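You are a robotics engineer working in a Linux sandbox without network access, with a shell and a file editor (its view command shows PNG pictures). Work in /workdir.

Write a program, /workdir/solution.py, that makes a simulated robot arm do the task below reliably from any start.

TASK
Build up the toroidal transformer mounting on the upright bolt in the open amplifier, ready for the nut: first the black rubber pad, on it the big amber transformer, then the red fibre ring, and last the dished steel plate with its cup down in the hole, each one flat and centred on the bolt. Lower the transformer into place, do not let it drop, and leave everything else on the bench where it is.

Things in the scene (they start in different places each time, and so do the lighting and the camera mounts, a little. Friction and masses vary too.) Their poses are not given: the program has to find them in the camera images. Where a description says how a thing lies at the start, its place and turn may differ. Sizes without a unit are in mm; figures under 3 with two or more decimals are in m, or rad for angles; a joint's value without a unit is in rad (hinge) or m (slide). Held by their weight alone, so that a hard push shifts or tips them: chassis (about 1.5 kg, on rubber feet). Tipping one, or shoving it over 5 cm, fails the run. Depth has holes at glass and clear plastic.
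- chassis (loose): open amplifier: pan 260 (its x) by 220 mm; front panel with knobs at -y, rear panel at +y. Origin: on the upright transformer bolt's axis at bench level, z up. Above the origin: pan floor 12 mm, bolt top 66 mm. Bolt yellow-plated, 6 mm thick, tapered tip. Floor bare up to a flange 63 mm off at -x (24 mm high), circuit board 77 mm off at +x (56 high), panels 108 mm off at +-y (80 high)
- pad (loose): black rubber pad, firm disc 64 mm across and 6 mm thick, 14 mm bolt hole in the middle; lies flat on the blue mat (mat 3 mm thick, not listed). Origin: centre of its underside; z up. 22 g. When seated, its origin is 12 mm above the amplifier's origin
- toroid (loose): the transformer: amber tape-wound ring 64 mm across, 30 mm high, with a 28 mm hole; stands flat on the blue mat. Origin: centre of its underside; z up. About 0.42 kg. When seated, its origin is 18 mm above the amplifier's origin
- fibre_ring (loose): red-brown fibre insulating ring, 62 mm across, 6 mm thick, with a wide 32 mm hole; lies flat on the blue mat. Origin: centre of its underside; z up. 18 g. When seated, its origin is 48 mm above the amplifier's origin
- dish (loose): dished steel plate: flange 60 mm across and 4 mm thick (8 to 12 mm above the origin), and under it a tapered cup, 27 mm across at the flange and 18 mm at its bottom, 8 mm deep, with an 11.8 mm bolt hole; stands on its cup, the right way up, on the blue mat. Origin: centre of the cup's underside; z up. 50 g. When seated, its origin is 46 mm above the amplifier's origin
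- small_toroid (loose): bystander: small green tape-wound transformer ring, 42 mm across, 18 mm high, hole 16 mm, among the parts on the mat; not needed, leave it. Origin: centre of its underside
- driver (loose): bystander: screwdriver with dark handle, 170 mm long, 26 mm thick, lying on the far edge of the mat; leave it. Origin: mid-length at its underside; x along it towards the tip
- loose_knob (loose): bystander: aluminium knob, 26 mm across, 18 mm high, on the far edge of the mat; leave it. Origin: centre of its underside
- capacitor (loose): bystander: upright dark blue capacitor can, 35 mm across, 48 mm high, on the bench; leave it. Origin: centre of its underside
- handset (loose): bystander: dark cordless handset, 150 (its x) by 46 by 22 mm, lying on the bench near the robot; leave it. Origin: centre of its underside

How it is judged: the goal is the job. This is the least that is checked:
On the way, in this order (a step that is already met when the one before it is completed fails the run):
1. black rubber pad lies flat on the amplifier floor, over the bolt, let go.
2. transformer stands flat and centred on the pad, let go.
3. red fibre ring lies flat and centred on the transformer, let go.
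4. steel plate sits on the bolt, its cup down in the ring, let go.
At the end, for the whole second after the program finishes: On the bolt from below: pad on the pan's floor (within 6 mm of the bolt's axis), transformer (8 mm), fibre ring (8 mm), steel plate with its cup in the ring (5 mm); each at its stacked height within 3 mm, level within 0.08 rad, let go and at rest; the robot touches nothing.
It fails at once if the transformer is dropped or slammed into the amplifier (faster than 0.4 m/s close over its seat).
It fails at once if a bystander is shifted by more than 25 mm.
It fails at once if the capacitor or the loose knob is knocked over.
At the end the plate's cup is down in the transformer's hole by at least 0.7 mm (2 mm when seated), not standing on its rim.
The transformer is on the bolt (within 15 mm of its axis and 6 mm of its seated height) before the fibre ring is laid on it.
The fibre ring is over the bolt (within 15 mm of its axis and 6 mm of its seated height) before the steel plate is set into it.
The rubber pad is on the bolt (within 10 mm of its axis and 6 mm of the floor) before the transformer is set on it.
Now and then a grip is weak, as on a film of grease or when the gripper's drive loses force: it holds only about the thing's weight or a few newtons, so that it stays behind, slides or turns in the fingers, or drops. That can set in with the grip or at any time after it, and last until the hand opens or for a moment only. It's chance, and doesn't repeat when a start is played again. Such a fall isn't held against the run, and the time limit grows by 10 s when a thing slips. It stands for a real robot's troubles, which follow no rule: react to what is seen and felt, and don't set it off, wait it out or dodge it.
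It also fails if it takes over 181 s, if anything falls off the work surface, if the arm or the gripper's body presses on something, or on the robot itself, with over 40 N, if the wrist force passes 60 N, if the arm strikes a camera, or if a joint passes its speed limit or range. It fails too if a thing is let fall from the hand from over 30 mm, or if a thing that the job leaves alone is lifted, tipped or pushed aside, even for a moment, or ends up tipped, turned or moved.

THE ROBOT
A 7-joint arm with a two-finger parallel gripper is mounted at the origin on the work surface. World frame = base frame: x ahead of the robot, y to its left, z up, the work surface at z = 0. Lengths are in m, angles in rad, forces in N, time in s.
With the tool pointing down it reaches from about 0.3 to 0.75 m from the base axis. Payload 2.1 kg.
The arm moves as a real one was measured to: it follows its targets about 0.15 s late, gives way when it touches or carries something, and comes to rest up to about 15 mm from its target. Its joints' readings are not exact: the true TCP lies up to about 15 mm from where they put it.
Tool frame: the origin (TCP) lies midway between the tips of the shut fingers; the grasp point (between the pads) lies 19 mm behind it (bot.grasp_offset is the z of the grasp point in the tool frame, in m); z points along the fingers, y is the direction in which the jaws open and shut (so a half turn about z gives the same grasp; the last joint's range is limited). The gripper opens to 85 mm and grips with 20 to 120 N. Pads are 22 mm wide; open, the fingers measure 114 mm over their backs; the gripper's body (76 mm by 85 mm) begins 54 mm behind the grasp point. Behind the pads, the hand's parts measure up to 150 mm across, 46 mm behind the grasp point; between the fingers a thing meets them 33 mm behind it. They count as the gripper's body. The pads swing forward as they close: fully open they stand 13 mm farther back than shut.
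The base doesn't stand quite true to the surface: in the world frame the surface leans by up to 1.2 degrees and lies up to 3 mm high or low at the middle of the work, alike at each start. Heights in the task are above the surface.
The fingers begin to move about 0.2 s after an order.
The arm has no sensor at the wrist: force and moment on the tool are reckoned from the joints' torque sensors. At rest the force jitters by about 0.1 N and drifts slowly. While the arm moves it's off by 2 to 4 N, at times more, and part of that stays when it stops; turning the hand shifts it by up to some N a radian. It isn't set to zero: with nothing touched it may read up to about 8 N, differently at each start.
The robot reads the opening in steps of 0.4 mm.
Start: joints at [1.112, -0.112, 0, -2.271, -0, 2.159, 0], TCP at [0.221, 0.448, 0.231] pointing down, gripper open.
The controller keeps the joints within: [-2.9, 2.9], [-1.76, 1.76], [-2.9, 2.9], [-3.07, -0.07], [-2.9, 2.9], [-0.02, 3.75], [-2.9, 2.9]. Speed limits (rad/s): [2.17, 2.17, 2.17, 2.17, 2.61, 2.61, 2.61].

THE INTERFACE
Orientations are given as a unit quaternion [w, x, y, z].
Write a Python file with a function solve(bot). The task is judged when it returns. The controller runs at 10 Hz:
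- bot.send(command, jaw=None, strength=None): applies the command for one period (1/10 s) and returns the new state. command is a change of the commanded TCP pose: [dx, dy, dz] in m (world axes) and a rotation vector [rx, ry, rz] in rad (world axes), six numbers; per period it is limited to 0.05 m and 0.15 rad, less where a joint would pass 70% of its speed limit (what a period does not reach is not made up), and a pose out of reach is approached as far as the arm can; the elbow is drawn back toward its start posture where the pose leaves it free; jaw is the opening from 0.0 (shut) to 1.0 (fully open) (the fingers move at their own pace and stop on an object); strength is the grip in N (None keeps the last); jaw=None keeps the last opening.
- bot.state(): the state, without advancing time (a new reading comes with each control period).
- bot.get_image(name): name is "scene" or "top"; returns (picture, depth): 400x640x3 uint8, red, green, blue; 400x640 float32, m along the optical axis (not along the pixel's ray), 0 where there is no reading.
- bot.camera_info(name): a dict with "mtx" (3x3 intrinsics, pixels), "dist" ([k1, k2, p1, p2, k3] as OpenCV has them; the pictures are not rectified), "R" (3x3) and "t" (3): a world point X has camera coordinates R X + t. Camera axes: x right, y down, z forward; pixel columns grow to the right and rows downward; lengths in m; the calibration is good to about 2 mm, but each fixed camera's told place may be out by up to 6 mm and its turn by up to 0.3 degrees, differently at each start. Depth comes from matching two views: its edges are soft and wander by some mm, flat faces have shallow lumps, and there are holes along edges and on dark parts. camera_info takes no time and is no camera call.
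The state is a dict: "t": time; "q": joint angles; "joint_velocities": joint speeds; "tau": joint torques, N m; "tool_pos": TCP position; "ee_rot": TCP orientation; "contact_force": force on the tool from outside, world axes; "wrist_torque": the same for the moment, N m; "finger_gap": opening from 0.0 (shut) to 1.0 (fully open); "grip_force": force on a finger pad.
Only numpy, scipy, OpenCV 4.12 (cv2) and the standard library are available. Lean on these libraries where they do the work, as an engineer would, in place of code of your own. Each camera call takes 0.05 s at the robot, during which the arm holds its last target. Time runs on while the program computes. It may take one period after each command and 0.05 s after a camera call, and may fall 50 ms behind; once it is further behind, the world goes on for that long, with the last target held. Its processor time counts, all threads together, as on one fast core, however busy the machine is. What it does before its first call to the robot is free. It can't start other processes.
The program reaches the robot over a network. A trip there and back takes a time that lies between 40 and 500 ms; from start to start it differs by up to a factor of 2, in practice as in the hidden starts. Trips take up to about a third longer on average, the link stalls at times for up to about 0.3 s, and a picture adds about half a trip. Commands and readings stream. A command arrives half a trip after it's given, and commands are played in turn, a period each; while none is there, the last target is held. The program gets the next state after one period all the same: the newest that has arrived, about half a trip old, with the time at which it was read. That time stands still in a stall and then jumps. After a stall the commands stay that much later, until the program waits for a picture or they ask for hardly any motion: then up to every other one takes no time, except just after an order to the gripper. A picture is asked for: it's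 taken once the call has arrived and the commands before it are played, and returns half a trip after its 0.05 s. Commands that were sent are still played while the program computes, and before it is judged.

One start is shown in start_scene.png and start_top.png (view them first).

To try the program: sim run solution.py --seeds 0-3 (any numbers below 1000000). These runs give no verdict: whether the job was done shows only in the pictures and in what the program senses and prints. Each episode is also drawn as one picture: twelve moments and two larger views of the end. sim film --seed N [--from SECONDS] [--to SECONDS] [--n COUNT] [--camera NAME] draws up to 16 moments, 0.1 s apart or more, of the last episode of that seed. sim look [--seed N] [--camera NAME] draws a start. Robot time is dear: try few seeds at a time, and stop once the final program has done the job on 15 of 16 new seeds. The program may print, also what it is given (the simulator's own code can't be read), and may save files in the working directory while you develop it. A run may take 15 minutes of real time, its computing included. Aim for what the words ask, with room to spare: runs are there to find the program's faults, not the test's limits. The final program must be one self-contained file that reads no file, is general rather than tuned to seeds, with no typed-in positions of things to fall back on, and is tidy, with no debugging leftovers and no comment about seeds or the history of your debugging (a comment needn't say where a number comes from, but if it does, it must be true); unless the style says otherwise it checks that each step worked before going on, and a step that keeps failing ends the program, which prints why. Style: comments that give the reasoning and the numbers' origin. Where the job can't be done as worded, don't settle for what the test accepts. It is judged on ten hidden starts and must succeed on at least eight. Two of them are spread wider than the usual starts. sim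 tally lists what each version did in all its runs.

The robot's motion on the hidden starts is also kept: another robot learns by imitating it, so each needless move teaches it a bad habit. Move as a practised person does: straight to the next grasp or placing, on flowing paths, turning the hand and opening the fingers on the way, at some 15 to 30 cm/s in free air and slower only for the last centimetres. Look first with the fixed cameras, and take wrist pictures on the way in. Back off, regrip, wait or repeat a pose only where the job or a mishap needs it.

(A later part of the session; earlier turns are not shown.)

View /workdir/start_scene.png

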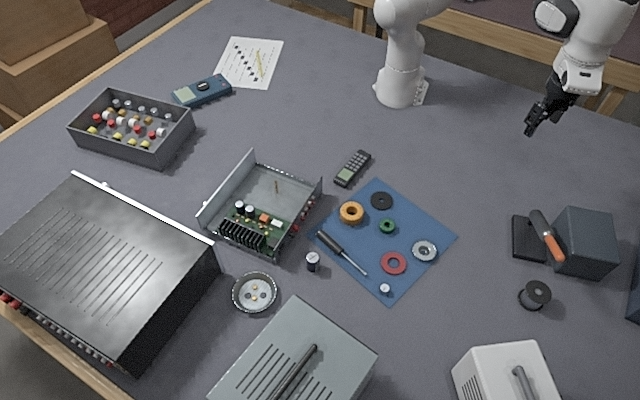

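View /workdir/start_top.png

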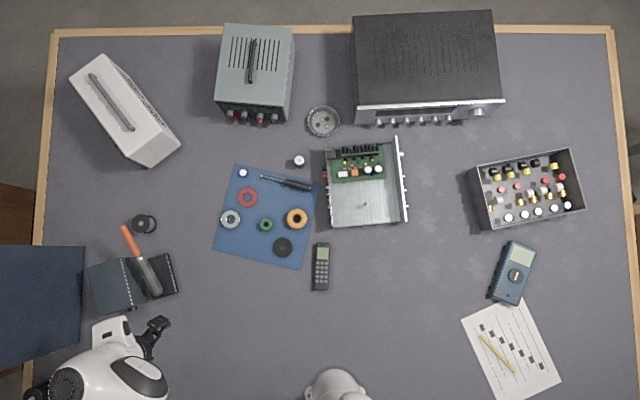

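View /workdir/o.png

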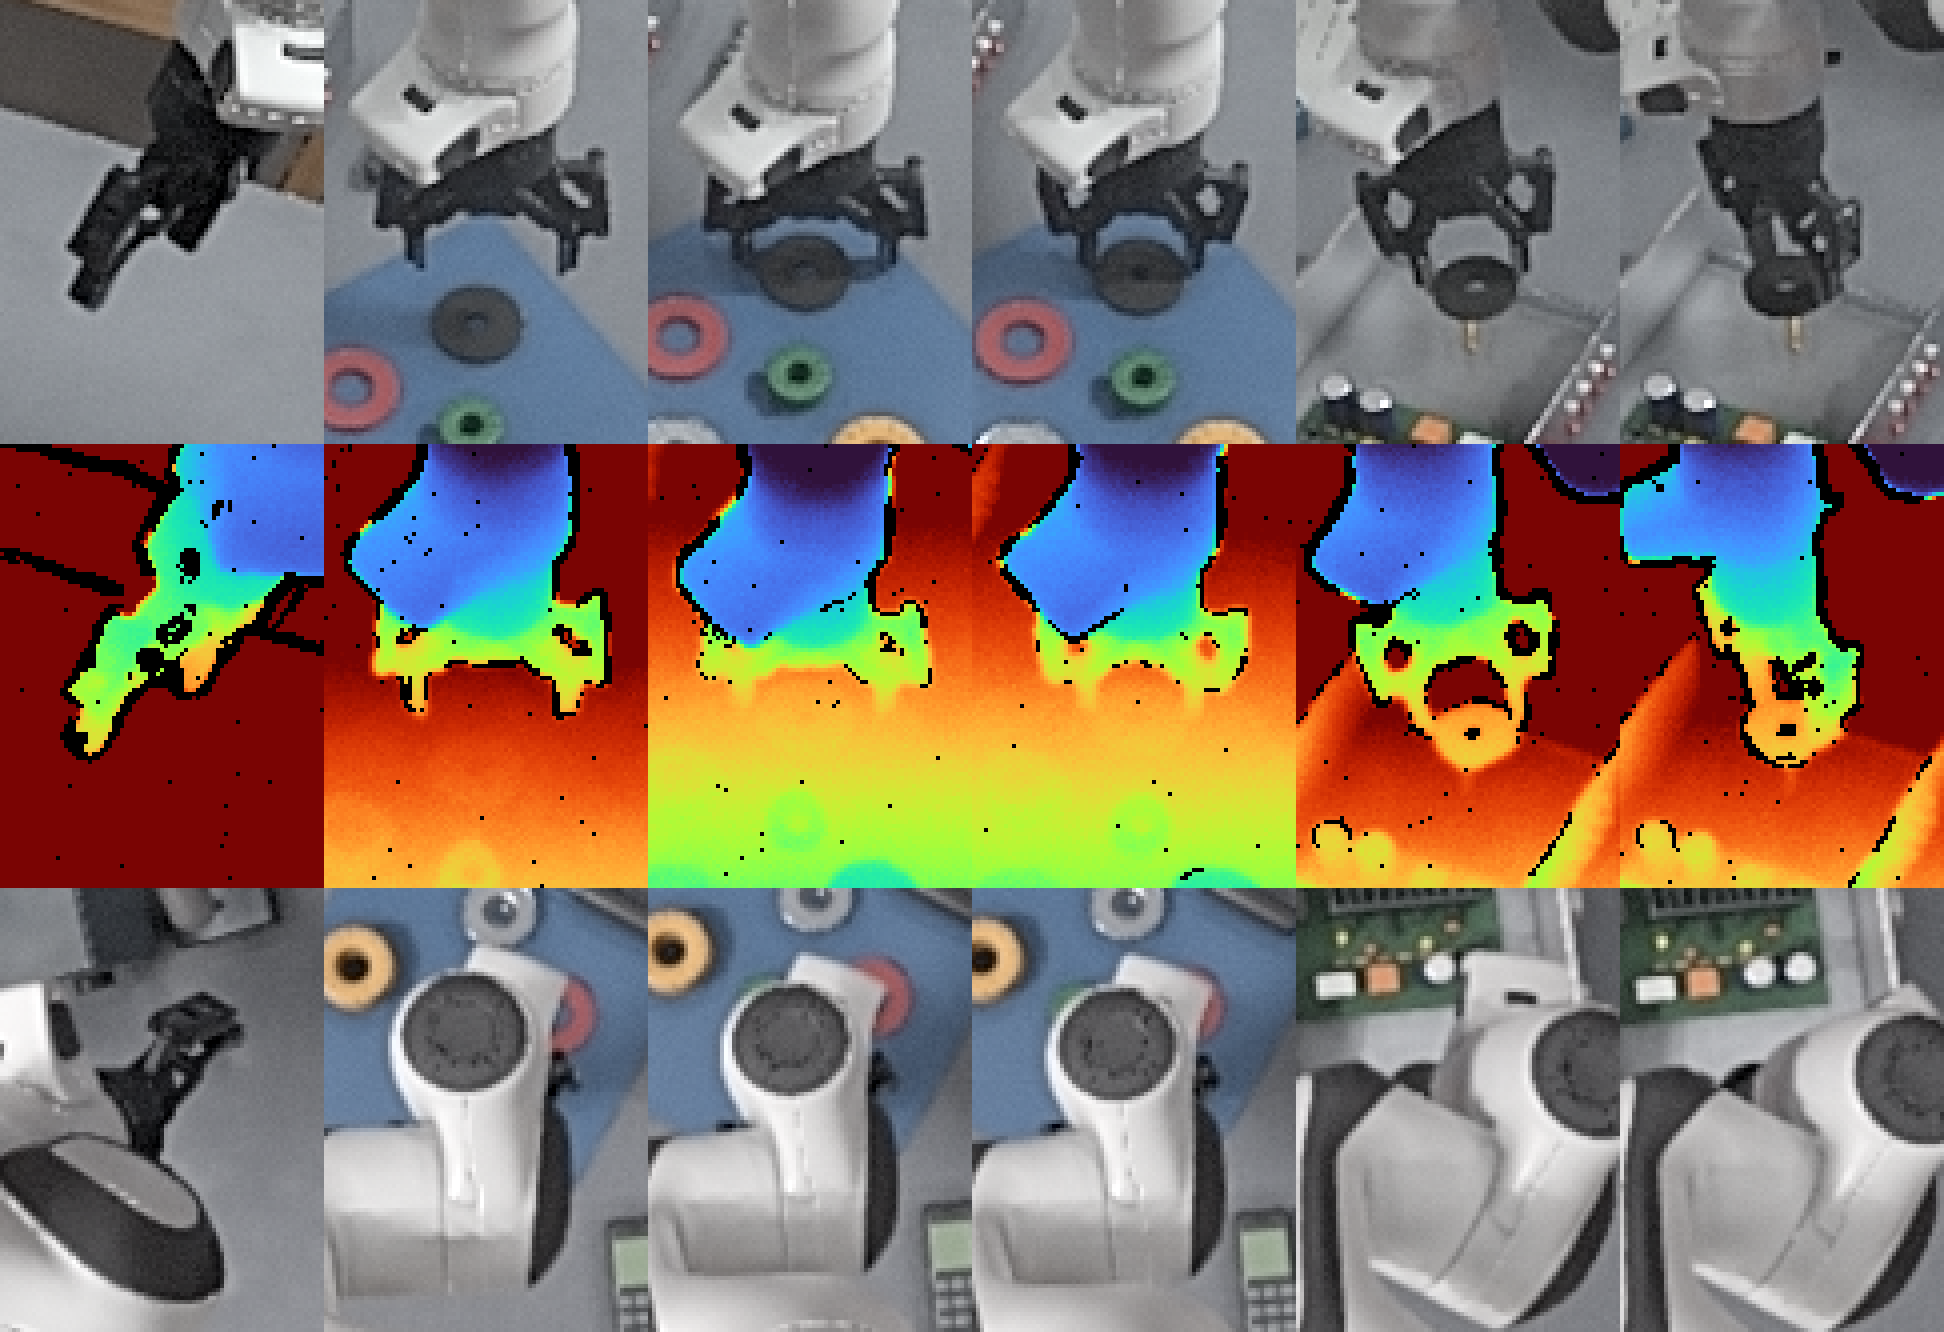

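```bash
cd /workdir; cat > kin.py <<'E'
import numpy as np
from scipy.spatial.transform import Rotation as Ro
DH=[(0,.333,0),(0,0,-1),(0,.316,1),(.0825,0,1),(-.0825,.384,-1),(0,0,1),(.088,0,1)]
def fk(q,tool=.107,yaw=0):
    T=np.eye(4);O=[];Z=[]
    for (a,d,al),t in zip(DH,q):
        ca,sa=(1,0) if al==0 else (0,al); c,s=np.cos(t),np.sin(t)
        T=T@np.array([[c,-s,0,a],[s*ca,c*ca,-sa,-d*sa],[s*sa,c*sa,ca,d*ca],[0,0,0,1]]);O.append(T[:3,3]);Z.append(T[:3,2])
    p=T[:3,3]+tool*T[:3,2];Z=np.array(Z)
    return p,T[:3,:3]@Ro.from_euler('z',yaw).as_matrix(),np.vstack([np.cross(Z,p-np.array(O)).T,Z.T])
E
cat > v3.py <<'E'
import pickle
from kin import *
np.set_printoptions(precision=2,suppress=True,linewidth=200)
I,L,P=pickle.load(open('data/ex0.pkl','rb'))
for l in L[::50]:
    p,R,J=fk(l['q'],0); off=R.T@(l['tool_pos']-p); rv=Ro.from_matrix(R.T@Ro.from_quat(np.roll(l['ee_rot'],-1)).as_matrix()).as_rotvec(); print(off*1e3,rv*1e3)
tool=off[2];yw=rv[2]
q0=np.array([1.112,-.112,0,-2.271,0,2.159,0]);qc=q0.copy()
p0,R0,_=fk(q0,tool,yw);print(p0*1e3,L[0]['tool_pos']*1e3)
Q=[]
for l in L:
    for it in range(5):
        p,R,J=fk(qc,tool,yw);e=np.r_[l['c']+p0-L[0]['tool_pos']-p,(Ro.from_euler('xz',[np.pi,l['yaw']])*Ro.from_matrix(R).inv()).as_rotvec()]
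        Ji=np.linalg.pinv(J);qc=qc+Ji@e+(np.eye(7)-Ji@J)@(q0-qc)*.05*(it<4)
    Q.append(qc)
for k in range(2,len(L),3):
    l=L[k];p,R,J=fk(l['q'],tool,yw);K=np.diag([40,30,50,25,35,25,10])+J.T@np.diag([400]*3+[15]*3)@J;D=np.diag([4,6,5,5,3,2,1])+J.T@np.diag([37]*3+[2]*3)@J
    print('%.1f'%l['t'],l['tag'],'%.3f %.3f'%(l['q'][2],Q[k-2][2]),(l['joint_velocities']*1e3).round().astype(int),K@(Q[k-2]-l['q'])-D@l['joint_velocities'])
E
python3 v3.py
```

```text
[  0.   -0.  280.4] [ 0.  0. -0.]
[  0.   -0.  280.4] [0. 0. 0.]
[  0.   -0.  280.4] [0. 0. 0.]
[  0.   -0.  280.4] [ 0.  0. -0.]
[221.39 448.21 231.41] [221.33 448.12 229.86]
0.7 mv 0.000 -0.003 [ 0  0 -1  0 -1  0  0] [-0.7  -0.27 -0.71 -0.17 -0.17  0.02  0.05]
1.0 mv -0.021 -0.041 [-162    0 -163 -159    0   57  -47] [-1.23 -1.69 -1.2   0.33 -0.94  1.45 -0.38]
1.3 mv -0.090 -0.119 [-301  -29 -265 -297  -53  266 -169] [ 0.96 -2.43  0.47  1.44 -0.51  1.61 -0.37]
1.6 mv -0.171 -0.224 [-389   23 -320 -239  -30  321 -251] [-0.18 -0.   -1.85  1.27 -0.89  1.86 -0.26]
1.9 mv -0.259 -0.331 [-386  315 -265    1    1  356 -255] [-0.06  0.39 -3.56  1.98  0.68  1.94 -0.26]
2.2 mv -0.326 -0.387 [-418  491 -101  317  283  155 -347] [ 3.68 -0.94 -1.28  1.71  2.03  1.21 -0.48]
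2.5 mv -0.334 -0.381 [-329  436    0  356  206   30 -192] [ 3.17 -1.48 -1.2   1.8   2.43  1.14 -0.55]
2.8 mvw -0.321 -0.357 [-210  186  112  182   31    0   -3] [ 3.24 -1.49 -1.14  1.52  2.39  0.84 -0.64]
3.1 mvw -0.285 -0.343 [-87  -2  99   6   0   0  -1] [ 2.52 -0.76 -3.58  1.65  1.97  0.84 -0.43]
3.4 mvw -0.256 -0.335 [-98   1  93   6   0   0   0] [ 3.37 -0.84 -4.71  1.6   1.68  0.85 -0.46]
4.3 ramp -0.225 -0.331 [-29   1  31   7 -17   0   0] [ 3.85 -0.67 -6.13  1.54  1.77  0.81 -0.39]
4.6 ramp -0.205 -0.328 [-86  -1  77  20 -33   0   0] [ 4.7   0.1  -7.13  1.15  2.2   0.5  -0.32]
4.9 ramp -0.183 -0.324 [-71   2  67  19 -30   0  -1] [ 5.27  0.71 -8.12  0.99  2.59  0.28 -0.24]
5.2 ramp -0.164 -0.322 [-65  22  59  34 -25   0   0] [ 5.83  0.86 -8.9   0.74  2.93  0.04 -0.19]
5.5 ramp -0.147 -0.320 [-55  13  54  17 -26   0  15] [ 6.43  1.04 -9.66  0.18  3.2  -0.26 -0.19]
5.8 ramp -0.134 -0.320 [-42   0  46  -1 -30  -1  24] [  6.96   1.11 -10.31  -0.5    3.41  -0.4   -0.24]
6.1 ramp -0.119 -0.322 [-39  -2  41  -7 -25   0  19] [  7.7    1.19 -11.    -1.32   3.64  -0.6   -0.31]
6.4 ramp -0.108 -0.324 [-33  -1  37 -15 -22   0  19] [  8.23   0.56 -11.72  -1.2    3.82  -0.4   -0.36]
6.7 ramp -0.098 -0.326 [-27  -1  34  -6 -19   0  20] [  8.88   0.23 -12.15  -1.21   4.02  -0.31  -0.39]
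7.0 ramp -0.087 -0.325 [-13  -1  34  -1 -18   1  30] [  8.99   0.35 -12.87  -1.24   4.18  -0.34  -0.42]
7.3 ramp -0.079 -0.324 [-13   1  29   0 -15   0  28] [  9.42   0.36 -13.11  -1.14   4.34  -0.32  -0.45]
7.6 ramp -0.070 -0.322 [ -8  -1  26   0 -13   0  28] [  9.61   0.45 -13.56  -1.08   4.48  -0.32  -0.48]
7.9 ramp -0.062 -0.322 [-11   0  15  -1 -12  -1  11] [  9.53   0.48 -14.1   -1.07   4.58  -0.32  -0.52]
8.2 ramp -0.059 -0.323 [-36  -3  14   1 -11   0   1] [ 10.29   0.65 -13.83  -1.37   4.7   -0.44  -0.66]
8.5 ramp -0.056 -0.325 [-28   1   9   0  -9   0   1] [ 10.34   0.65 -14.17  -1.5    4.75  -0.47  -0.75]
8.8 ramp -0.053 -0.327 [-27  -2   9   0  -9   0  -2] [ 10.66   0.77 -14.29  -1.73   4.84  -0.54  -0.86]
9.1 int -0.050 -0.328 [-25   0   9   0  -7  -1   0] [ 10.86   0.8  -14.46  -1.91   4.88  -0.59  -0.96]
9.4 int -0.047 -0.329 [-16   1  11   0  -4   0   0] [ 11.04   0.89 -14.68  -2.18   4.93  -0.68  -1.  ]
9.7 int -0.043 -0.330 [-9 -5  9 -6 -3 -1  0] [ 11.18   0.9  -14.88  -2.18   4.98  -0.64  -0.99]
10.0 down -0.041 -0.330 [-8 -5 11 -5 -2 -1  0] [ 11.29   0.97 -15.09  -2.23   5.02  -0.63  -0.97]
10.3 down -0.038 -0.322 [-11   1  11 -46  -2  28   0] [ 11.58   2.24 -14.28  -1.68   5.59   0.13  -1.03]
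10.6 down -0.035 -0.310 [-8 59 10 -9 -1 70  0] [ 11.42   2.65 -13.69  -1.65   6.01   0.09  -1.08]
10.9 down -0.032 -0.297 [-7 67  7 -2 -2 69  0] [ 11.08   2.37 -13.14  -1.47   6.3    0.06  -1.13]
11.2 down -0.030 -0.283 [-6 64  7 -1  1 64  0] [ 10.68   2.47 -12.55  -1.39   6.55   0.08  -1.17]
11.5 down -0.028 -0.269 [-6 66  7  0 -1 66  0] [ 10.22   2.24 -11.96  -1.1    6.77   0.1   -1.2 ]
11.8 down -0.026 -0.254 [-5 65  5  0 -1 66  0] [  9.78   2.28 -11.27  -0.89   6.96   0.14  -1.23]
12.1 down -0.024 -0.239 [-4 65  6 -2  0 66  1] [  9.21   1.87 -10.74  -0.35   7.09   0.21  -1.25]
12.4 down -0.023 -0.225 [ 0  3  0 -2 -3  1 -1] [ 8.81  3.48 -9.85 -0.78  7.26  0.3  -1.25]
13.2 mv -0.023 -0.210 [-1  0 -1  0  0  0  0] [ 8.7   5.81 -8.54 -1.59  7.44  0.54 -1.29]
13.6 mvw -0.023 -0.218 [-2 -1  3 -1  0 -1  1] [ 8.35  2.47 -9.8  -0.3   6.85  0.35 -1.2 ]
13.9 close -0.022 -0.219 [-1 -2  2  0  0  0  0] [ 8.42  2.55 -9.86 -0.38  6.87  0.32 -1.2 ]
14.2 close -0.023 -0.219 [  8  11   1  -1 -57  24   5] [11.8   5.32 -6.59 -2.6   7.95 -0.74 -1.29]
14.5 close -0.023 -0.219 [ 1  0  1  0 -2 -1  0] [11.97  5.45 -6.48 -2.62  7.78 -0.69 -1.36]
15.3 mv -0.023 -0.220 [ 1  0 -1  1  0  1  0] [12.01  5.5  -6.44 -2.68  7.79 -0.71 -1.37]
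15.6 mv -0.014 -0.252 [  1 -24 105  16  -1  -3  -1] [  8.57  -1.69 -14.41  -0.35   6.52  -1.7   -0.87]
15.9 mv -0.005 -0.319 [   2 -528    1   14   -2 -520    0] [ 10.04   2.92 -18.57  -3.92   4.16  -3.68  -0.6 ]
16.2 mv -0.005 -0.371 [   0 -304   -1   -1    1 -311    0] [ 13.01   3.81 -19.76  -2.93   2.93  -2.62  -0.29]
16.5 mv -0.006 -0.404 [-57   3 -20 -20   0 -16  -3] [ 13.33   1.95 -21.77  -3.3    2.39  -2.34  -0.96]
16.8 mv -0.037 -0.465 [-267 -146 -161 -225    0    2 -559] [ 16.26  -0.56 -21.    -1.58   1.71  -0.9   -1.16]
17.1 mv -0.094 -0.556 [-340 -189 -219 -243    2    1 -780] [ 18.14  -0.75 -21.83   0.21   0.97   0.86  -0.95]
17.4 mv -0.161 -0.650 [-348  -43 -203  -86   -1   50 -775] [ 20.13  -1.13 -22.55   0.44   1.09   1.14  -0.84]
17.7 mv -0.206 -0.706 [-259    0  -83   -2    0   13 -510] [ 21.31  -0.11 -23.35  -0.05   2.1    0.92  -0.84]
18.0 mv -0.212 -0.710 [-22   0  -1  -1   0   2 -72] [ 21.23   1.23 -23.75  -0.67   2.75   0.85  -0.82]
18.3 mv -0.198 -0.670 [-68 184  73 -63   3 236 -10] [ 20.8    2.53 -22.32  -1.33   5.42   0.52  -1.27]
18.6 mvw -0.176 -0.630 [-63  56  65   0   0  62   0] [ 19.44   1.06 -22.17  -0.65   5.54   0.13  -1.33]
18.9 mvw -0.160 -0.614 [-56  -1  53   1  -1   3   0] [ 19.3    1.64 -22.28  -0.95   5.27   0.06  -1.3 ]
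19.7 mv -0.133 -0.607 [ 0  1  1  0  1 -2 -1] [ 19.77   1.7  -23.12  -1.03   5.13   0.02  -1.29]
20.0 mv -0.131 -0.611 [-23   0   6   0  13   0  81] [ 19.61   1.77 -23.87  -1.1    5.76  -0.02   0.02]
20.3 mv -0.131 -0.636 [  1   0   0   0   0   2 852] [ 20.23   2.25 -25.56  -1.53   6.52  -0.24   1.02]
20.6 mv -0.131 -0.669 [   1    1   -1    1    0    6 1074] [ 21.98   2.96 -26.73  -2.22   6.66  -0.62   0.42]
20.9 mvw -0.131 -0.689 [  0  -1   0  -1   2   3 673] [ 23.24   3.43 -27.35  -2.61   6.63  -0.84  -0.4 ]
21.2 mvw -0.131 -0.689 [ 0 -2  0  0  0 -1 76] [ 23.2    3.44 -27.32  -2.61   6.64  -0.84  -0.58]
21.5 mvw -0.131 -0.687 [-9  1 16  3 -1  0 11] [ 23.07   3.43 -27.48  -2.65   6.62  -0.86  -0.57]
```

```bash
cd /workdir; sed -i 's/@(q0-qc)\*.05\*(it<4)/@((q0-qc)*np.eye(7)[2])*G*(it<1)/; s/^import pickle/import pickle,sys;G=float(sys.argv[1])/' v3.py; for g in 0.06 0.1; do python3 v3.py $g | awk 'NR>5&&NR%6==0{print $1,$3,$4}'; done;  python3 v3.py 0.08
```

```text
0.7 0.000 -0.003
2.5 -0.334 -0.338
4.9 -0.183 -0.220
6.7 -0.098 -0.143
8.5 -0.056 -0.091
10.3 -0.038 -0.060
12.1 -0.024 -0.035
14.5 -0.023 -0.025
16.8 -0.037 -0.069
18.6 -0.176 -0.181
20.9 -0.131 -0.169
0.7 0.000 -0.003
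2.5 -0.334 -0.291
4.9 -0.183 -0.142
6.7 -0.098 -0.068
8.5 -0.056 -0.032
10.3 -0.038 -0.017
12.1 -0.024 -0.008
14.5 -0.023 -0.005
16.8 -0.037 -0.048
18.6 -0.176 -0.129
20.9 -0.131 -0.109
[  0.   -0.  280.4] [ 0.  0. -0.]
[  0.   -0.  280.4] [0. 0. 0.]
[  0.   -0.  280.4] [0. 0. 0.]
[  0.   -0.  280.4] [ 0.  0. -0.]
[221.39 448.21 231.41] [221.33 448.12 229.86]
0.7 mv 0.000 -0.003 [ 0  0 -1  0 -1  0  0] [-0.7  -0.27 -0.71 -0.17 -0.17  0.02  0.05]
1.0 mv -0.021 -0.040 [-162    0 -163 -159    0   57  -47] [-1.29 -1.69 -1.13  0.33 -0.93  1.45 -0.39]
1.3 mv -0.090 -0.110 [-301  -29 -265 -297  -53  266 -169] [ 0.64 -2.42  0.91  1.44 -0.45  1.61 -0.39]
1.6 mv -0.171 -0.200 [-389   23 -320 -239  -30  321 -251] [-1.14  0.02 -0.62  1.26 -0.75  1.86 -0.29]
1.9 mv -0.259 -0.282 [-386  315 -265    1    1  356 -255] [-2.13  0.32 -1.24  2.09  0.61  1.98 -0.26]
2.2 mv -0.326 -0.321 [-418  491 -101  317  283  155 -347] [ 0.79 -1.27  1.84  2.01  1.29  1.37 -0.35]
2.5 mv -0.334 -0.314 [-329  436    0  356  206   30 -192] [ 0.34 -1.92  2.01  2.06  1.18  1.36 -0.33]
2.8 mvw -0.321 -0.289 [-210  186  112  182   31    0   -3] [ 0.46 -1.82  2.23  1.61  0.97  1.   -0.37]
3.1 mvw -0.285 -0.263 [-87  -2  99   6   0   0  -1] [-0.72 -1.12  0.42  1.73  0.35  1.   -0.11]
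3.4 mvw -0.256 -0.238 [-98   1  93   6   0   0   0] [-0.56 -1.32  0.13  1.75 -0.27  1.06 -0.08]
4.3 ramp -0.225 -0.216 [-29   1  31   7 -17   0   0] [-0.81 -1.34 -0.38  1.84 -0.55  1.09  0.06]
4.6 ramp -0.205 -0.196 [-86  -1  77  20 -33   0   0] [-0.63 -0.75 -0.55  1.58 -0.49  0.86  0.2 ]
4.9 ramp -0.183 -0.177 [-71   2  67  19 -30   0  -1] [-0.68 -0.35 -0.79  1.6  -0.45  0.74  0.34]
5.2 ramp -0.164 -0.160 [-65  22  59  34 -25   0   0] [-0.65 -0.4  -0.86  1.51 -0.43  0.58  0.44]
5.5 ramp -0.147 -0.145 [-55  13  54  17 -26   0  15] [-0.56 -0.4  -0.95  1.09 -0.42  0.35  0.5 ]
5.8 ramp -0.134 -0.132 [-42   0  46  -1 -30  -1  24] [-0.62 -0.45 -0.93  0.51 -0.43  0.26  0.5 ]
6.1 ramp -0.119 -0.120 [-39  -2  41  -7 -25   0  19] [-0.48 -0.53 -0.95 -0.17 -0.4   0.13  0.49]
6.4 ramp -0.108 -0.109 [-33  -1  37 -15 -22   0  19] [-0.49 -1.29 -0.99  0.07 -0.4   0.38  0.49]
6.7 ramp -0.098 -0.098 [-27  -1  34  -6 -19   0  20] [-0.33 -1.74 -0.79  0.16 -0.39  0.52  0.5 ]
7.0 ramp -0.087 -0.088 [-13  -1  34  -1 -18   1  30] [-0.61 -1.78 -1.    0.27 -0.43  0.55  0.51]
7.3 ramp -0.079 -0.078 [-13   1  29   0 -15   0  28] [-0.51 -1.89 -0.8   0.49 -0.44  0.62  0.51]
7.6 ramp -0.070 -0.069 [ -8  -1  26   0 -13   0  28] [-0.62 -1.93 -0.88  0.67 -0.45  0.67  0.51]
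7.9 ramp -0.062 -0.062 [-11   0  15  -1 -12  -1  11] [-0.95 -2.   -1.09  0.78 -0.48  0.72  0.49]
8.2 ramp -0.059 -0.058 [-36  -3  14   1 -11   0   1] [-0.44 -1.9  -0.52  0.54 -0.45  0.63  0.38]
8.5 ramp -0.056 -0.054 [-28   1   9   0  -9   0   1] [-0.63 -1.99 -0.58  0.48 -0.5   0.63  0.3 ]
8.8 ramp -0.053 -0.050 [-27  -2   9   0  -9   0  -2] [-0.53 -1.94 -0.45  0.33 -0.5   0.6   0.22]
9.1 int -0.050 -0.047 [-25   0   9   0  -7  -1   0] [-0.54 -1.97 -0.37  0.2  -0.53  0.57  0.13]
9.4 int -0.047 -0.043 [-16   1  11   0  -4   0   0] [-0.56 -1.95 -0.35 -0.01 -0.55  0.52  0.12]
9.7 int -0.043 -0.039 [-9 -5  9 -6 -3 -1  0] [-0.63 -1.99 -0.33  0.04 -0.57  0.57  0.14]
10.0 down -0.041 -0.035 [-8 -5 11 -5 -2 -1  0] [-0.7  -1.96 -0.34  0.03 -0.59  0.6   0.17]
10.3 down -0.038 -0.031 [-11   1  11 -46  -2  28   0] [-0.72 -0.77 -0.28  0.66 -0.57  1.44  0.18]
10.6 down -0.035 -0.028 [-8 59 10 -9 -1 70  0] [-0.77 -0.39 -0.28  0.73 -0.56  1.45  0.19]
10.9 down -0.032 -0.025 [-7 67  7 -2 -2 69  0] [-0.74 -0.65 -0.18  0.88 -0.54  1.44  0.2 ]
11.2 down -0.030 -0.022 [-6 64  7 -1  1 64  0] [-0.78 -0.49 -0.16  0.91 -0.54  1.46  0.2 ]
11.5 down -0.028 -0.020 [-6 66  7  0 -1 66  0] [-0.78 -0.63 -0.14  1.12 -0.52  1.46  0.21]
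11.8 down -0.026 -0.018 [-5 65  5  0 -1 66  0] [-0.77 -0.47 -0.08  1.23 -0.51  1.47  0.22]
12.1 down -0.024 -0.016 [-4 65  6 -2  0 66  1] [-0.79 -0.74 -0.09  1.65 -0.5   1.5   0.22]
12.4 down -0.023 -0.014 [ 0  3  0 -2 -3  1 -1] [-0.82  1.04  0.    1.07 -0.46  1.53  0.23]
13.2 mv -0.023 -0.013 [-1  0 -1  0  0  0  0] [-0.86  3.59  0.09  0.09 -0.44  1.7   0.21]
13.6 mvw -0.023 -0.013 [-2 -1  3 -1  0 -1  1] [-0.88  0.22  0.04  1.41 -0.48  1.48  0.23]
13.9 close -0.022 -0.012 [-1 -2  2  0  0  0  0] [-0.87  0.27  0.04  1.36 -0.51  1.46  0.23]
14.2 close -0.023 -0.011 [  8  11   1  -1 -57  24   5] [ 2.24  3.    3.09 -0.81  0.48  0.43  0.15]
14.5 close -0.023 -0.011 [ 1  0  1  0 -2 -1  0] [ 2.37  3.13  3.24 -0.83  0.28  0.49  0.08]
15.3 mv -0.023 -0.010 [ 1  0 -1  1  0  1  0] [ 2.37  3.17  3.32 -0.88  0.26  0.46  0.08]
15.6 mv -0.014 -0.010 [  1 -24 105  16  -1  -3  -1] [-0.59 -4.39 -1.16  1.78  0.16 -0.46  0.43]
15.9 mv -0.005 -0.011 [   2 -528    1   14   -2 -520    0] [-0.47  0.06 -0.95 -1.62 -0.04 -2.53  0.37]
16.2 mv -0.005 -0.010 [   0 -304   -1   -1    1 -311    0] [-0.52  1.4  -0.92 -0.98 -0.19 -1.73  0.39]
16.5 mv -0.006 -0.017 [-57   3 -20 -20   0 -16  -3] [-1.79 -0.52 -2.22 -1.29 -0.73 -1.44 -0.31]
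16.8 mv -0.037 -0.054 [-267 -146 -161 -225    0    2 -559] [ 0.42 -2.4   0.25 -0.14 -0.29 -0.27 -0.63]
17.1 mv -0.094 -0.114 [-340 -189 -219 -243    2    1 -780] [ 0.98 -1.74  0.9   0.9  -0.14  1.16 -0.63]
17.4 mv -0.161 -0.176 [-348  -43 -203  -86   -1   50 -775] [ 1.42 -1.99  1.48  1.01  0.05  1.39 -0.58]
17.7 mv -0.206 -0.208 [-259    0  -83   -2    0   13 -510] [ 1.35 -1.57  1.51  1.06  0.37  1.41 -0.48]
18.0 mv -0.212 -0.195 [-22   0  -1  -1   0   2 -72] [ 0.31 -0.69  1.67  0.86  0.44  1.53 -0.37]
18.3 mv -0.198 -0.171 [-68 184  73 -63   3 236 -10] [-0.62 -0.89  1.35  1.58  0.89  1.94 -0.44]
18.6 mvw -0.176 -0.151 [-63  56  65   0   0  62   0] [-0.36 -2.34  1.44  2.04  0.83  1.52 -0.4 ]
18.9 mvw -0.160 -0.134 [-56  -1  53   1  -1   3   0] [-0.46 -1.67  1.46  1.67  0.64  1.4  -0.38]
19.7 mv -0.133 -0.119 [ 0  1  1  0  1 -2 -1] [-0.29 -1.76  0.99  1.76  0.47  1.43 -0.36]
20.0 mv -0.131 -0.111 [-23   0   6   0  13   0  81] [-0.92 -1.76  0.8   1.74  0.99  1.42  0.96]
20.3 mv -0.131 -0.120 [  1   0   0   0   0   2 852] [-1.07 -1.74 -0.07  1.7   1.49  1.38  2.02]
20.6 mv -0.131 -0.131 [   1    1   -1    1    0    6 1074] [-0.23 -1.65 -0.28  1.56  1.29  1.27  1.47]
20.9 mvw -0.131 -0.133 [  0  -1   0  -1   2   3 673] [ 0.21 -1.61  0.    1.54  0.98  1.23  0.7 ]
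21.2 mvw -0.131 -0.120 [ 0 -2  0  0  0 -1 76] [-0.32 -1.6   0.66  1.52  0.89  1.23  0.54]
21.5 mvw -0.131 -0.107 [-9  1 16  3 -1  0 11] [-0.93 -1.58  1.09  1.45  0.8   1.2   0.58]
```

```bash
cd /workdir; cat > v4.py <<'E'
import pickle,numpy as np,cv2
from scipy.spatial.transform import Rotation as Ro
np.set_printoptions(precision=2,suppress=True,linewidth=200)
def cloud(dep,I):
    uv=np.stack(np.meshgrid(np.arange(640.),np.arange(400.)),-1).reshape(-1,1,2)
    r=cv2.undistortPoints(uv,I['mtx'],I['dist']).reshape(400,640,2)
    return (np.dstack([r*dep[...,None],dep])-I['t'])@I['R']
def proj(X,i): return cv2.projectPoints(np.array(X,float).reshape(-1,3),cv2.Rodrigues(i['R'])[0],i['t'],i['mtx'],i['dist'])[0].reshape(-1,2)
B=[(377,226),(106,166),(333,198),(141,228),(324,213),(165,216),(401,237),(169,229)]
cols=[];res=[]
for s in range(8):
    d=pickle.load(open(f'data/s{s}.pkl','rb'));col=[]
    for n in('top','scene'):
        im,dep=d[n][0];P=cloud(dep,d[n+'_i'])
        if n=='top': b=np.median(P[int(B[s][1]/1.5+90)-1:,int(B[s][0]/1.5+150)-1:][:3,:3].reshape(-1,3),0);b[2]=.04
        m0=(dep>0)&(abs(P[...,0]-.48)<.28)&(abs(P[...,1])<.45)&(im[...,2]<1.3*im[...,0]);m=m0&(abs(P[...,2])<.02)
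        A=np.dstack([P[...,0]-.5,P[...,1],np.ones_like(dep)])
        for t in(.01,.006,.005,.005):
            c=np.linalg.lstsq(A[m],P[m][:,2],rcond=None)[0];r=P[...,2]-A@c;m=m0&(abs(r)<t)
        sm=cv2.GaussianBlur(r*m,(0,0),4)/(cv2.GaussianBlur(m*1.,(0,0),4)+1e-6)
        print(s,n,c*1e3,np.std(r[m])*1e3,np.std(sm[m])*1e3)
        if s<2: res.append(cv2.applyColorMap(np.clip(sm/.003*128+128,0,255).astype('u1'),cv2.COLORMAP_TURBO)[:,80:560])
        u=proj(b,d[n+'_i'])[0].round();cr=cv2.getRectSubPix(im,(31,31),tuple(u))[:30,:30]
        f=cr.astype(float);y=(f[...,0]+f[...,1])/2-f[...,2];y=np.clip((y-np.median(y))*5+40,0,255).astype('u1')
        for a in(cr[...,::-1],np.dstack([y]*3)):col.append(cv2.resize(a,None,fx=8,fy=8,interpolation=0))
    cols.append(np.vstack(col))
cv2.imwrite('o.png',np.vstack([np.hstack(cols),np.hstack(res)]))
I,L,PP=pickle.load(open('data/ex0.pkl','rb'))
out=[]
for k in(1,2,4):
    p=PP[k];X=cloud(p['scene'][1],I['scene'])[p['scene'][1]>0];X=(X-p['s']['tool_pos'])@Ro.from_quat(np.roll(p['s']['ee_rot'],-1)).as_matrix()*1e3
    X=X[(abs(X[:,:2])<85).all(1)&(X[:,2]<10)&(X[:,2]>-320)]
    for a,b in((1,0),(0,1)):
        o=np.full((1000,340*3//2,3),255,'u1')
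        for g in range(-320,81,20):
            cv2.line(o,(0,960+g*3),(510,960+g*3),(200,)*3);cv2.line(o,(255+g*3,0),(255+g*3,1000),(200 if g else 0,)*3);cv2.putText(o,str(g),(0,960+g*3),0,.4,(0,0,0))
        C=cv2.applyColorMap(np.clip(X[:,b]*2+128,0,255).astype('u1')[:,None],cv2.COLORMAP_TURBO)[:,0]
        for x,c in zip(X,C):cv2.circle(o,(int(255+3*x[a]),int(960+3*x[2])),2,c.tolist(),-1)
        out.append(o)
cv2.imwrite('o2.png',np.hstack(out[:2]+out[4:]))
E
python3 v4.py
```

View /workdir/o.png

View /workdir/o2.png

```text
0 top [-7.38 -5.42  2.64] 2.2016822042109596 0.5564619762016589
0 scene [-6.28 -1.05  2.85] 2.0073256430058577 0.7452200190593453
1 top [-3.91  0.22 -5.55] 2.1849361803745233 0.5933132822916934
1 scene [ 2.2  -0.47 -5.74] 2.136157279910767 0.9673141271294229
2 top [-4.11 -1.85  3.97] 2.222358244179543 0.732455085681098
2 scene [-5.8  -0.76 -2.84] 2.0579891038799203 0.786709716935745
3 top [-6.81 -9.01  7.34] 2.2157336757511796 0.5648187870035156
3 scene [-3.33 -5.99 -1.7 ] 2.020847465120867 0.7644641679706559
4 top [-5.79 -3.14 -4.77] 2.216373747409914 0.6042114287189022
4 scene [-8.45 -3.9   4.36] 2.1365270253469264 1.0398097839228473
5 top [-4.09 -4.66 -0.19] 2.23143055773892 0.5629455910979184
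5 scene [-6.4  -7.16  5.84] 2.024736103657466 0.7689974502675767
6 top [-1.84 -6.99 -1.32] 2.1787240009071223 0.5813095019438624
6 scene [-2.33 -1.58  1.54] 2.1262561200637062 0.9541454668135705
7 top [-1.15 -5.23  0.03] 2.1989449786481634 0.5699831171248837
7 scene [-7.09 -3.61 -1.91] 1.9788598090154625 0.7296067547320587
```

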